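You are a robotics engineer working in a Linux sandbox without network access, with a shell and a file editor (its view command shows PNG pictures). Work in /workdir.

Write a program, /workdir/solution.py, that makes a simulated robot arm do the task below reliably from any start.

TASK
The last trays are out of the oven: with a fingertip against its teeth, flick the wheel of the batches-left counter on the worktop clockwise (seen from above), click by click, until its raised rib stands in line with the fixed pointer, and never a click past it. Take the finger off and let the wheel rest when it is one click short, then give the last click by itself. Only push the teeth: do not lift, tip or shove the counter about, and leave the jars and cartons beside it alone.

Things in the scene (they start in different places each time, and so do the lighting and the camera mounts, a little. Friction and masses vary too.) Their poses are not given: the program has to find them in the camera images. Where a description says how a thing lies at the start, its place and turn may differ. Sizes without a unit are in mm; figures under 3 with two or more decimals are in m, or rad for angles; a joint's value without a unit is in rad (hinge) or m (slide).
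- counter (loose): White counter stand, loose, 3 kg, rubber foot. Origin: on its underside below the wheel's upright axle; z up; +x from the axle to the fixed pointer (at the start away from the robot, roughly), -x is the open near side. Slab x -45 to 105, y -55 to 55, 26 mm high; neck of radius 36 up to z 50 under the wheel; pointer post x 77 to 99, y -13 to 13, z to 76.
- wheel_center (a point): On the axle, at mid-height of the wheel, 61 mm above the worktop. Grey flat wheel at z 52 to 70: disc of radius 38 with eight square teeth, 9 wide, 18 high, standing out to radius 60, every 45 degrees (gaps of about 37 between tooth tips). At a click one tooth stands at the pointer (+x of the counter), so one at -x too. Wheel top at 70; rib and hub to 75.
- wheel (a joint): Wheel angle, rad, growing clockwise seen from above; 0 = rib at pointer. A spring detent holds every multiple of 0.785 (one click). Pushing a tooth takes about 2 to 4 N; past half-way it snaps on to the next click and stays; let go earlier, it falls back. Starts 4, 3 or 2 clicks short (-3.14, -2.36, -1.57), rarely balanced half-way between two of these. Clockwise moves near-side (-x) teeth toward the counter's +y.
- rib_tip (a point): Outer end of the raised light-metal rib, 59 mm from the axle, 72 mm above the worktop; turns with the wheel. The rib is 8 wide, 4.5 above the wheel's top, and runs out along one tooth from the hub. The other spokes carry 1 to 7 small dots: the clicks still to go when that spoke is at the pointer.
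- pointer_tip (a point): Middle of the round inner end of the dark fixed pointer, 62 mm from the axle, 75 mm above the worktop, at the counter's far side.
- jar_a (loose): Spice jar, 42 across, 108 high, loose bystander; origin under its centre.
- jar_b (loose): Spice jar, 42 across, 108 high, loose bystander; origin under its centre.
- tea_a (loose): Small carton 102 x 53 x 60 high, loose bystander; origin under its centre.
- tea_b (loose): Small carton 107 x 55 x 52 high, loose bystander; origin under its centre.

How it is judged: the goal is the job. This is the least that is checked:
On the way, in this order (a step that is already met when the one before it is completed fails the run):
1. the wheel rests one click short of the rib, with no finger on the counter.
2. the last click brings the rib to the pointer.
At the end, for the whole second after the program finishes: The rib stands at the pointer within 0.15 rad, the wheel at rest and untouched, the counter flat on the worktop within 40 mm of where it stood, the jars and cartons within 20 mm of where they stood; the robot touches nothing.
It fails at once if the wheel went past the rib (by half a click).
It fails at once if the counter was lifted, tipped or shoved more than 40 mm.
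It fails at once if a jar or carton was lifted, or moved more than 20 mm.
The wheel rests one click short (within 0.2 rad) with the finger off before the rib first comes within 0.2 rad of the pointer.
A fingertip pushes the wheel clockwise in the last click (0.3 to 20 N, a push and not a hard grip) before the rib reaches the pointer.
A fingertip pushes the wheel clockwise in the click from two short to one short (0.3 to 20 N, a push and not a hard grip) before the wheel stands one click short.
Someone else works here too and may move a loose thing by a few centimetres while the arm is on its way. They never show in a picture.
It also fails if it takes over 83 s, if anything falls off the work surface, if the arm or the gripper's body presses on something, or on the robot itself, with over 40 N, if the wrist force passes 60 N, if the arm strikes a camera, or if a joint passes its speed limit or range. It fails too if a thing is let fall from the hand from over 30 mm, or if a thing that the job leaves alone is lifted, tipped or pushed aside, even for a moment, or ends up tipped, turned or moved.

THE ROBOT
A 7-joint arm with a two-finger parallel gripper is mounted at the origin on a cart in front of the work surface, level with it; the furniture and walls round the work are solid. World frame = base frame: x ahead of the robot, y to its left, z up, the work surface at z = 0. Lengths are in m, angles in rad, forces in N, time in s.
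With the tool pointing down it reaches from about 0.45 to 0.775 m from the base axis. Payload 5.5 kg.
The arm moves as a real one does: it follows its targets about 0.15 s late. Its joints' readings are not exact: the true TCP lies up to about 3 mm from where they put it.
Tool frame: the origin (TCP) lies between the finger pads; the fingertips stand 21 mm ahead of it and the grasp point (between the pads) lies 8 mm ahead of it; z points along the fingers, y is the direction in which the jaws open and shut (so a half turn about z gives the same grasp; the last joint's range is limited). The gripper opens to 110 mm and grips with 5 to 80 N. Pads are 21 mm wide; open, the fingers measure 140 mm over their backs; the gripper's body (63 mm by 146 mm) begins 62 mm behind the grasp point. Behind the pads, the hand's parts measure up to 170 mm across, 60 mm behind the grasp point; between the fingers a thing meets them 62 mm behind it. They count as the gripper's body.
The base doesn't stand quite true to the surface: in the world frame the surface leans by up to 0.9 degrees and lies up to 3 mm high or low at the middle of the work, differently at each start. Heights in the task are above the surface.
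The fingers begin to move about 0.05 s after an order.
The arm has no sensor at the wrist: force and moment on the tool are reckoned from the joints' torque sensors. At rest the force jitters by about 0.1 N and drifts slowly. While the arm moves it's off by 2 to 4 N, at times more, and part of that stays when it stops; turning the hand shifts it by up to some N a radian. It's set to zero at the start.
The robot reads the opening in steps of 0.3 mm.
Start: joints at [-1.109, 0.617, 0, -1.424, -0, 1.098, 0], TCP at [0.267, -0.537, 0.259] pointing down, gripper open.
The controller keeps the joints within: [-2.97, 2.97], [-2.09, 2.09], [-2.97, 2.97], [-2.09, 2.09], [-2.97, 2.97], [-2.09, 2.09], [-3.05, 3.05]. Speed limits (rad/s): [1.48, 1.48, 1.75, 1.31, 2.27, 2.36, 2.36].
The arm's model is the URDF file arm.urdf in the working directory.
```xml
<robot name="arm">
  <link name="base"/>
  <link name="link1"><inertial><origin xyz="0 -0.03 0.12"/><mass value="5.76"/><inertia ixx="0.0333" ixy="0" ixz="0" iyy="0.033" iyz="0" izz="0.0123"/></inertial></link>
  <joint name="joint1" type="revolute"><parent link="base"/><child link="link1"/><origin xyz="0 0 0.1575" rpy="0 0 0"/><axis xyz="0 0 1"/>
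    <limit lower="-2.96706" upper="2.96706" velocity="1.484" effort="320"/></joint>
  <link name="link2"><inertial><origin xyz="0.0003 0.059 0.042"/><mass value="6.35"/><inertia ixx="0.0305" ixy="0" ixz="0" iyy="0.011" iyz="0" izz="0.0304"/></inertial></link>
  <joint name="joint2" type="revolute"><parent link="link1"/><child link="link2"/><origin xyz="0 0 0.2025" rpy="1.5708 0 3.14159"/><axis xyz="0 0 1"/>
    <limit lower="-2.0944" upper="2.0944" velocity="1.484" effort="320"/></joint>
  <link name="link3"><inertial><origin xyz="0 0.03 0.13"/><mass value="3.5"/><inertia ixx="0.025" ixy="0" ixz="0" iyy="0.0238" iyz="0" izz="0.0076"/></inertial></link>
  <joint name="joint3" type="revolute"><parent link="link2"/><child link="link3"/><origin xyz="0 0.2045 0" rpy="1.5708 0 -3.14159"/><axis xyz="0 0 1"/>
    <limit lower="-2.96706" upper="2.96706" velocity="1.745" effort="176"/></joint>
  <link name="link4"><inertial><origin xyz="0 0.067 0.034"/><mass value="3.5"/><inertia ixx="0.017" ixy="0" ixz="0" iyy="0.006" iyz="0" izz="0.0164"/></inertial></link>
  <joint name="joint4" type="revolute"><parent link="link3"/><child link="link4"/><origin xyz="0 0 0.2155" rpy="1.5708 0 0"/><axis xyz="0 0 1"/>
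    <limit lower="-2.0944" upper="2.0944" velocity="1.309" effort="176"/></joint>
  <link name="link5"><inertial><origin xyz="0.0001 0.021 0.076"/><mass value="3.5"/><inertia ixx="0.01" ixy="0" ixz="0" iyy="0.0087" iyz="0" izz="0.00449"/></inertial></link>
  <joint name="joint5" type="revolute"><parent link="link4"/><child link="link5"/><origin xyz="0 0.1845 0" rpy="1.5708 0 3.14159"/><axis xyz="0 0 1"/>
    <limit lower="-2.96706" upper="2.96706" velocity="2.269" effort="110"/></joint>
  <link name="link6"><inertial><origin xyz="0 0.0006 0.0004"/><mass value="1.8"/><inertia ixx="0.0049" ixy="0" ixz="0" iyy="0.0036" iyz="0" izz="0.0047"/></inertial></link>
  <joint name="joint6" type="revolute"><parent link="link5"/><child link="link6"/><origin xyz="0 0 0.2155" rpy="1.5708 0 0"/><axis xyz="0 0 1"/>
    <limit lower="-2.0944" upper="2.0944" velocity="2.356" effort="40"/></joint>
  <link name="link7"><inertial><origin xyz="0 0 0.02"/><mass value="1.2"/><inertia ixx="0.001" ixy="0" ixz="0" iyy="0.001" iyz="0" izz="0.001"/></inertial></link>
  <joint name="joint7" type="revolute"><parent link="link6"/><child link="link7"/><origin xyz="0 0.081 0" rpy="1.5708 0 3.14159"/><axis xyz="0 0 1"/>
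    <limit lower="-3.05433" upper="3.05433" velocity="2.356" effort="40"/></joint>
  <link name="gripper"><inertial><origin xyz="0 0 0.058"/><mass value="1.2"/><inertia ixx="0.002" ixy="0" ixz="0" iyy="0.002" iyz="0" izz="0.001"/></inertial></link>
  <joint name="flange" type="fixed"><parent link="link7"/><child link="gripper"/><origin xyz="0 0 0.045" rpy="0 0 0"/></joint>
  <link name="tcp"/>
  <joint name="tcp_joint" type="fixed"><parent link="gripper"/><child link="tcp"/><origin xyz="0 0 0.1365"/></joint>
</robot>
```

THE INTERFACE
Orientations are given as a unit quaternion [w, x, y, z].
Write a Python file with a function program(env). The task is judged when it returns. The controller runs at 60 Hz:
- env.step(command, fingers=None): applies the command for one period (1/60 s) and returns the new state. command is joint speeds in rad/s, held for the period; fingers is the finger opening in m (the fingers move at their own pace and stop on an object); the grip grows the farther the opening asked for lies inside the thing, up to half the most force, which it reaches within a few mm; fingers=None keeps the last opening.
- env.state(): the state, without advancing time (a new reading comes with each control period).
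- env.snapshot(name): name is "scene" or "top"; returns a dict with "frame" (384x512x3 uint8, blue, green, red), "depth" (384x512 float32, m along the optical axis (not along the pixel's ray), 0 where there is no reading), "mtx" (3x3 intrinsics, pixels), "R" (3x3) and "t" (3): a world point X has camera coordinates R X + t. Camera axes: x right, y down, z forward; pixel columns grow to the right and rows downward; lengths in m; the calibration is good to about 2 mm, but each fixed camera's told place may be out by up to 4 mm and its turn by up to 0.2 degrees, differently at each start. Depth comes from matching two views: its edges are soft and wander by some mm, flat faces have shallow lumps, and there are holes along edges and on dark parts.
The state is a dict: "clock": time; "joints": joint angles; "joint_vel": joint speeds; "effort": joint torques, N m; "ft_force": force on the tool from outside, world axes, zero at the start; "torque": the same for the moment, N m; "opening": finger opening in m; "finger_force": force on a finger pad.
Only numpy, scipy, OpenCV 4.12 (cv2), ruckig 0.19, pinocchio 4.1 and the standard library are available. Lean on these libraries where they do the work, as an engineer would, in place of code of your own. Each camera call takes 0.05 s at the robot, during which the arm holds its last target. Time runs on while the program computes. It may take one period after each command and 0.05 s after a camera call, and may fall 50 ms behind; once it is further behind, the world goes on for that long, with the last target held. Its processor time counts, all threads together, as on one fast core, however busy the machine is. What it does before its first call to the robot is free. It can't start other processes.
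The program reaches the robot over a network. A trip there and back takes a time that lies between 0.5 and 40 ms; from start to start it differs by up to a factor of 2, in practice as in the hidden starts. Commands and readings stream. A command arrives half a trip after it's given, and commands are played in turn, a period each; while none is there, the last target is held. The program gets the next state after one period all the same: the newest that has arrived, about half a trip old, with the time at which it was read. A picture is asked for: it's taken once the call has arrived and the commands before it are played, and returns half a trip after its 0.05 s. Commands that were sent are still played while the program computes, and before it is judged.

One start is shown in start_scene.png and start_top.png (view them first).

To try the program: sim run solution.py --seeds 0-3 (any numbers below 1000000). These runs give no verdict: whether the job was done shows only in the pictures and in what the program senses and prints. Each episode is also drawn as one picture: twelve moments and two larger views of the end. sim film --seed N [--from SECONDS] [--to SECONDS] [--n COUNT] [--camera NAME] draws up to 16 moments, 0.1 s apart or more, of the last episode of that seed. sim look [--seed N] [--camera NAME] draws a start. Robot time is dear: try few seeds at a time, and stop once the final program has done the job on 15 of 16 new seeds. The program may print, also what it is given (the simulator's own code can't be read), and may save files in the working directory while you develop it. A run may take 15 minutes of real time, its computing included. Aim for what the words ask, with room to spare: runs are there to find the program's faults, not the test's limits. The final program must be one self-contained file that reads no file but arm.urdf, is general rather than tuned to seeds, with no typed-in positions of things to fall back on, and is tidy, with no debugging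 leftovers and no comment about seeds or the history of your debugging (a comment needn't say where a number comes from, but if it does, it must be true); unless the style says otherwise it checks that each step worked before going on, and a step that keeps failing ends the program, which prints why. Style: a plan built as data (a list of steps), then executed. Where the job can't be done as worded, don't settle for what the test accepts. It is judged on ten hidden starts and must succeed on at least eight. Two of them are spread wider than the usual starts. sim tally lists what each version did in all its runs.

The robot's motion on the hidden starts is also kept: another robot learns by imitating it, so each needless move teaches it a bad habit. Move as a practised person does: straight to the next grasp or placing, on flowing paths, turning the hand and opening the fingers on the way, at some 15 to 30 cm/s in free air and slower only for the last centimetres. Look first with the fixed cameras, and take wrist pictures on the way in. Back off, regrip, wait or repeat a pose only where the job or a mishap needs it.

View /workdir/start_scene.png

View /workdir/start_top.png

```bash
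cd /workdir; ls -la; sim --help; sim run --help; sim look --help; nproc; python -V
```

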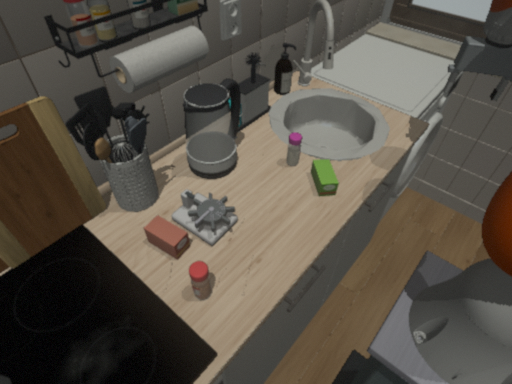

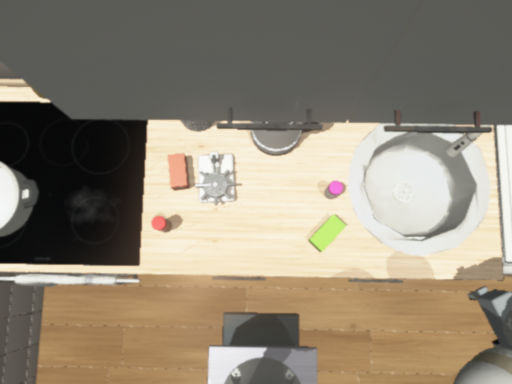

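```text
total 484
drwxr-xr-x  3 agent agent   4096 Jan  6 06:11 .
drwxr-xr-x 23 root  root    4096 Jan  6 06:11 ..
-rw-r--r--  1 agent agent   3287 Jan  1  1970 arm.urdf
drwxr-xr-x  2 agent agent   4096 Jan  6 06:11 pics
-rw-r--r--  1 agent agent 283175 Jan  1  1970 start_scene.png
-rw-r--r--  1 agent agent 190262 Jan  1  1970 start_top.png
usage: sim [-h] {run,look,film,tally} ...

positional arguments:
  {run,look,film,tally}

options:
  -h, --help            show this help message and exit
usage: sim run [-h] [--seeds SEEDS] [--film] program

positional arguments:
  program

options:
  -h, --help     show this help message and exit
  --seeds SEEDS
  --film
usage: sim look [-h] [--seed SEED] [--camera CAMERA]

options:
  -h, --help       show this help message and exit
  --seed SEED
  --camera CAMERA
4
Python 3.13.15
```

```bash
cd /workdir; mkdir -p data; cat > probe.py <<'E'
import numpy as np, pickle, os, time
def program(env):
    d={'state':env.state()}
    for n in ('top','scene'):
        d[n]=[env.snapshot(n) for _ in range(3)]
    d['state2']=env.state()
    k=len(os.listdir('data'))
    name='data/p%d.pkl'%time.time_ns()
    pickle.dump(d,open(name,'wb'))
    print(name,d['state'],d['state2']['clock'])
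    for n in ('top','scene'):
        s=d[n][0]; print(n,s['mtx'],-s['R'].T@s['t'],s['R'])
E
sim run probe.py --seeds 0-3; ls data pics
```

```text
seed 0: ran (1.6 s)
  peaks (forces smoothed over 0.04 s; joint_speed as a share of its limit): {'wrist_N': 0.04, 'joint_speed': 0.0}
  printed:
    data/p1799215940475791347.pkl {'clock': 0.0, 'joints': array([-1.10901219e+00,  6.17293326e-01,  2.34552843e-05, -1.42439503e+00,
           -3.39729018e-08,  1.09826607e+00,  2.32517918e-05]), 'joint_vel': array([-0.00154389, -0.00044581, -0.00110317,  0.00043696,  0.00039636,
            0.00326924,  0.00020551]), 'effort': array([-1.98170224e-01, -5.98503881e+01, -5.69409111e-01,  2.48708849e+01,
           -6.49640182e-01, -4.21518442e-02,  4.30315376e-03]), 'ft_force': array([0., 0., 0.]), 'torque': array([-0.00217493, -0.00140682, -0.00327143]), 'finger_force': 0.0, 'opening': 0.11046600000000001} 0.3
    top [[453.45298242   0.         254.80778586]
     [  0.         453.45298242 196.64041152]
     [  0.           0.           1.        ]] [0.39160058 0.03717282 1.37427571] [[ 0.00403702 -0.999974   -0.00597587]
     [-0.98745392 -0.003043   -0.15787807]
     [ 0.15785578  0.00653825 -0.98744053]]
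    scene [[342.32905826   0.         254.11232048]
     [  0.         342.32905826 190.92310566]
     [  0.           0.           1.        ]] [0.17691913 0.51861904 0.74678726] [[-0.80355045 -0.59479794 -0.02284895]
     [-0.41961496  0.59327487 -0.68698487]
     [ 0.4221729  -0.54243925 -0.72631241]]
seed 1: ran (1.61 s)
  peaks (forces smoothed over 0.04 s; joint_speed as a share of its limit): {'wrist_N': 0.03, 'joint_speed': 0.0}
  printed:
    data/p1799215939668855400.pkl {'clock': 0.0, 'joints': array([-1.10899734e+00,  6.17307081e-01,  2.76201768e-06, -1.42440977e+00,
            4.25650325e-06,  1.09830551e+00, -6.26067714e-06]), 'joint_vel': array([-0.00114041, -0.00025958,  0.00157658,  0.00113688,  0.00065078,
            0.0006335 ,  0.00084713]), 'effort': array([ 7.03719887e-01, -5.99344149e+01, -1.28327911e-01,  2.48313890e+01,
           -5.99085157e-01, -3.14340651e-02,  4.22427804e-03]), 'ft_force': array([0., 0., 0.]), 'torque': array([ 0.00322828, -0.00738617,  0.00218527]), 'finger_force': 0.0, 'opening': 0.11046600000000001} 0.3083
    top [[453.45298242   0.         254.80778586]
     [  0.         453.45298242 196.64041152]
     [  0.           0.           1.        ]] [0.41050518 0.03832552 1.37074148] [[-0.01914844 -0.99979545  0.00651191]
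     [-0.99243223  0.01821649 -0.12143487]
     [ 0.12129141 -0.00878791 -0.99257804]]
    scene [[342.32905826   0.         254.11232048]
     [  0.         342.32905826 190.92310566]
     [  0.           0.           1.        ]] [0.20130592 0.54325021 0.74881009] [[-0.76718184 -0.64139626  0.00654661]
     [-0.46994949  0.55510737 -0.68629679]
     [ 0.43655412 -0.52959101 -0.72729214]]
seed 2: ran (1.61 s)
  peaks (forces smoothed over 0.04 s; joint_speed as a share of its limit): {'wrist_N': 0.03, 'joint_speed': 0.0}
  printed:
    data/p1799215940135255876.pkl {'clock': 0.0, 'joints': array([-1.10897735e+00,  6.17307441e-01,  1.22731152e-05, -1.42439627e+00,
           -1.20867033e-05,  1.09831724e+00,  3.57216960e-06]), 'joint_vel': array([ 0.00096013,  0.00037394,  0.00101009, -0.0015357 ,  0.00082453,
            0.0004877 ,  0.00025353]), 'effort': array([-4.09732259e-01, -5.98301180e+01, -6.76764974e-01,  2.48791449e+01,
           -6.59092007e-01, -4.33482968e-02, -6.60449490e-04]), 'ft_force': array([0., 0., 0.]), 'torque': array([ 0.00081303,  0.00424164, -0.00231016]), 'finger_force': 0.0, 'opening': 0.11046600000000001} 0.3083
    top [[453.45298242   0.         254.80778586]
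     [  0.         453.45298242 196.64041152]
     [  0.           0.           1.        ]] [0.37433127 0.01611851 1.39395289] [[-0.02879191 -0.99943701 -0.01722454]
     [-0.98740589  0.03111864 -0.15511688]
     [ 0.15556555  0.01254151 -0.98774595]]
    scene [[342.32905826   0.         254.11232048]
     [  0.         342.32905826 190.92310566]
     [  0.           0.           1.        ]] [0.17071573 0.51509818 0.75386287] [[-0.77713736 -0.6292915  -0.00705242]
     [-0.45490622  0.56945509 -0.68467601]
     [ 0.43487683 -0.52887911 -0.72881344]]
seed 3: ran (1.6 s)
  peaks (forces smoothed over 0.04 s; joint_speed as a share of its limit): {'wrist_N': 0.02, 'joint_speed': 0.0}
  printed:
    data/p1799215939402221330.pkl {'clock': 0.0, 'joints': array([-1.10899185e+00,  6.17304875e-01, -2.39279108e-06, -1.42439799e+00,
            2.42880826e-05,  1.09829765e+00,  8.37497719e-06]), 'joint_vel': array([ 1.60627404e-04,  2.50421572e-04, -1.51813132e-04, -1.41887332e-03,
            1.36737529e-05, -1.16272221e-03,  5.30919661e-05]), 'effort': array([-8.99647525e-01, -6.01967749e+01, -9.25151894e-01,  2.46993515e+01,
           -6.80719385e-01, -3.81475814e-03,  5.24433101e-03]), 'ft_force': array([0., 0., 0.]), 'torque': array([-0.00214856, -0.00298689, -0.00456748]), 'finger_force': 0.0, 'opening': 0.11046600000000001} 0.3
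    top [[453.45298242   0.         254.80778586]
     [  0.         453.45298242 196.64041152]
     [  0.           0.           1.        ]] [0.37282969 0.0240883  1.38507192] [[-0.01235618 -0.99987313 -0.01005263]
     [-0.98773586  0.01376983 -0.15552575]
     [ 0.15564445  0.00800764 -0.98778069]]
    scene [[342.32905826   0.         254.11232048]
     [  0.         342.32905826 190.92310566]
     [  0.           0.           1.        ]] [0.17042287 0.53090643 0.74824171] [[-0.76273953 -0.64670246  0.00208105]
     [-0.4679184   0.54964947 -0.69205335]
     [ 0.44640875 -0.52883021 -0.72184336]]
4 run
data:
p1799215939402221330.pkl
p1799215939668855400.pkl
p1799215940135255876.pkl
p1799215940475791347.pkl

pics:
```

```bash
cd /workdir; sim run probe.py --seeds 4-19 > log0.txt; cat > ren.py <<'E'
import re,os
t=open('log0.txt').read()
for s,f in re.findall(r'seed (\d+):.*?(data/p\d+\.pkl)',t,re.S): os.rename(f,f'data/s{s}.pkl')
for s,f in enumerate(['p1799215940475791347','p1799215939668855400','p1799215940135255876','p1799215939402221330']): os.rename(f'data/{f}.pkl',f'data/s{s}.pkl')
E
python ren.py; ls data run* pics/*; cat > v.py <<'E'
import pickle,cv2,numpy as np
ims=[];ims2=[]
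for s in range(20):
    d=pickle.load(open(f'data/s{s}.pkl','rb'))
    ims.append(d['top'][0]['frame'][80:300,100:420]); ims2.append(d['scene'][0]['frame'][80:330,100:420])
g=lambda i:np.vstack([np.hstack(i[k*4:k*4+4]) for k in range(5)])
cv2.imwrite('a.png',g(ims));cv2.imwrite('b.png',g(ims2))
E
python v.py
```

View /workdir/a.png

View /workdir/b.png

```text
data:
s0.pkl
s1.pkl
s10.pkl
s11.pkl
s12.pkl
s13.pkl
s14.pkl
s15.pkl
s16.pkl
s17.pkl
s18.pkl
s19.pkl
s2.pkl
s3.pkl
s4.pkl
s5.pkl
s6.pkl
s7.pkl
s8.pkl
s9.pkl
ls: cannot access 'run*': No such file or directory
ls: cannot access 'pics/*': No such file or directory
```

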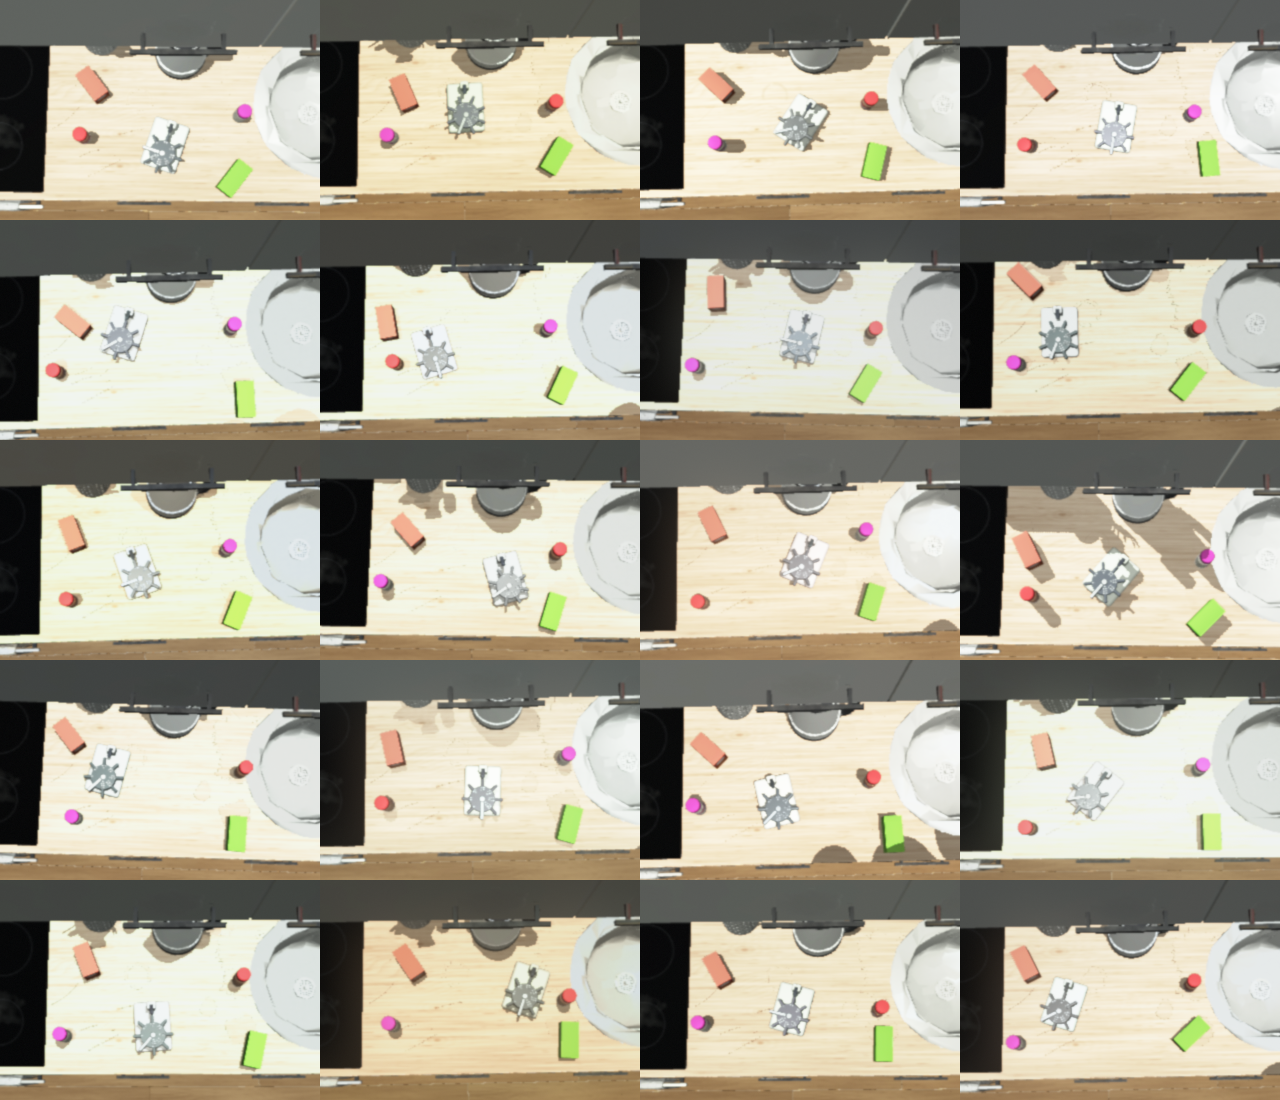

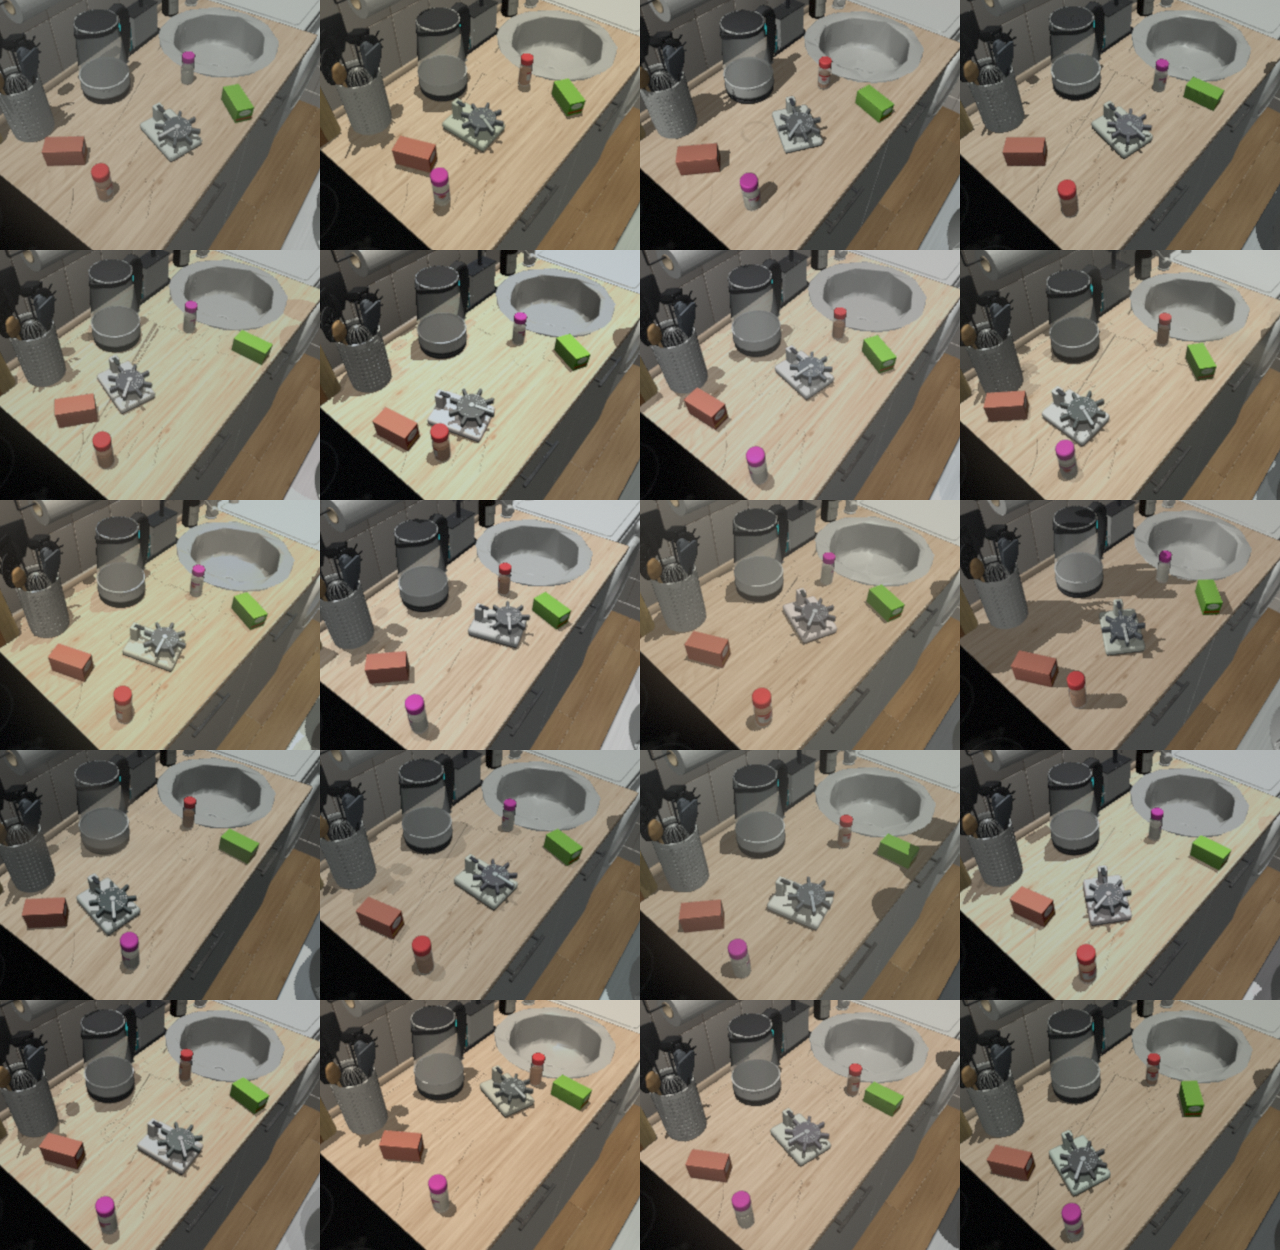

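```bash
cd /workdir; cat > v2.py <<'E'
import pickle,cv2,numpy as np
def cloud(s):
    d=s['depth'];K=s['mtx'];v,u=np.mgrid[:384,:512]
    P=np.dstack([(u-K[0,2])/K[0,0]*d,(v-K[1,2])/K[1,1]*d,d])
    return (P-s['t'])@s['R'],d>0
def rect(s,img,c,z,half=.13,res=.001,interp=cv2.INTER_CUBIC):
    g=np.arange(half,-half,-res);X,Y=np.meshgrid(c[0]+g,c[1]+g,indexing='ij')
    P=np.dstack([X,Y,0*X+z])@s['R'].T+s['t'];p=P@s['mtx'].T
    return cv2.remap(img,(p[...,0]/p[...,2]).astype('f4'),(p[...,1]/p[...,2]).astype('f4'),interp)
def col(z,ok,lo=-.01,hi=.09):
    im=cv2.applyColorMap(np.clip((z-lo)/(hi-lo)*255,0,255).astype('u1'),cv2.COLORMAP_TURBO);im[~ok]=0;return im
if __name__=='__main__':
  rows=[]
  for k,c in [(0,(.55,.02)),(5,(.6,.17)),(11,(.58,.05)),(15,(.6,.08)),(17,(.62,-.1))]:
    d=pickle.load(open(f'data/s{k}.pkl','rb'));r=[]
    for n in('top','scene'):
        s=d[n][0];P,ok=cloud(s)
        r+= [rect(s,s['frame'],c,.07),rect(s,col(P[...,2],ok),c,.07,interp=0)]
    s=d['top'][1];P,ok=cloud(s);r.append(rect(s,col(P[...,2],ok),c,.07,interp=0))
    rows.append(np.hstack(r))
  cv2.imwrite('a.png',np.vstack(rows))
  r=[]
  for n in('top','scene'):
        s=d[n][0];P,ok=cloud(s);r.append(np.hstack([col(P[...,2],ok,-.02,.02),col(P[...,2],ok,-.1,.8)]))
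  cv2.imwrite('b.png',np.vstack(r))
E
python v2.py
```

View /workdir/a.png

View /workdir/b.png

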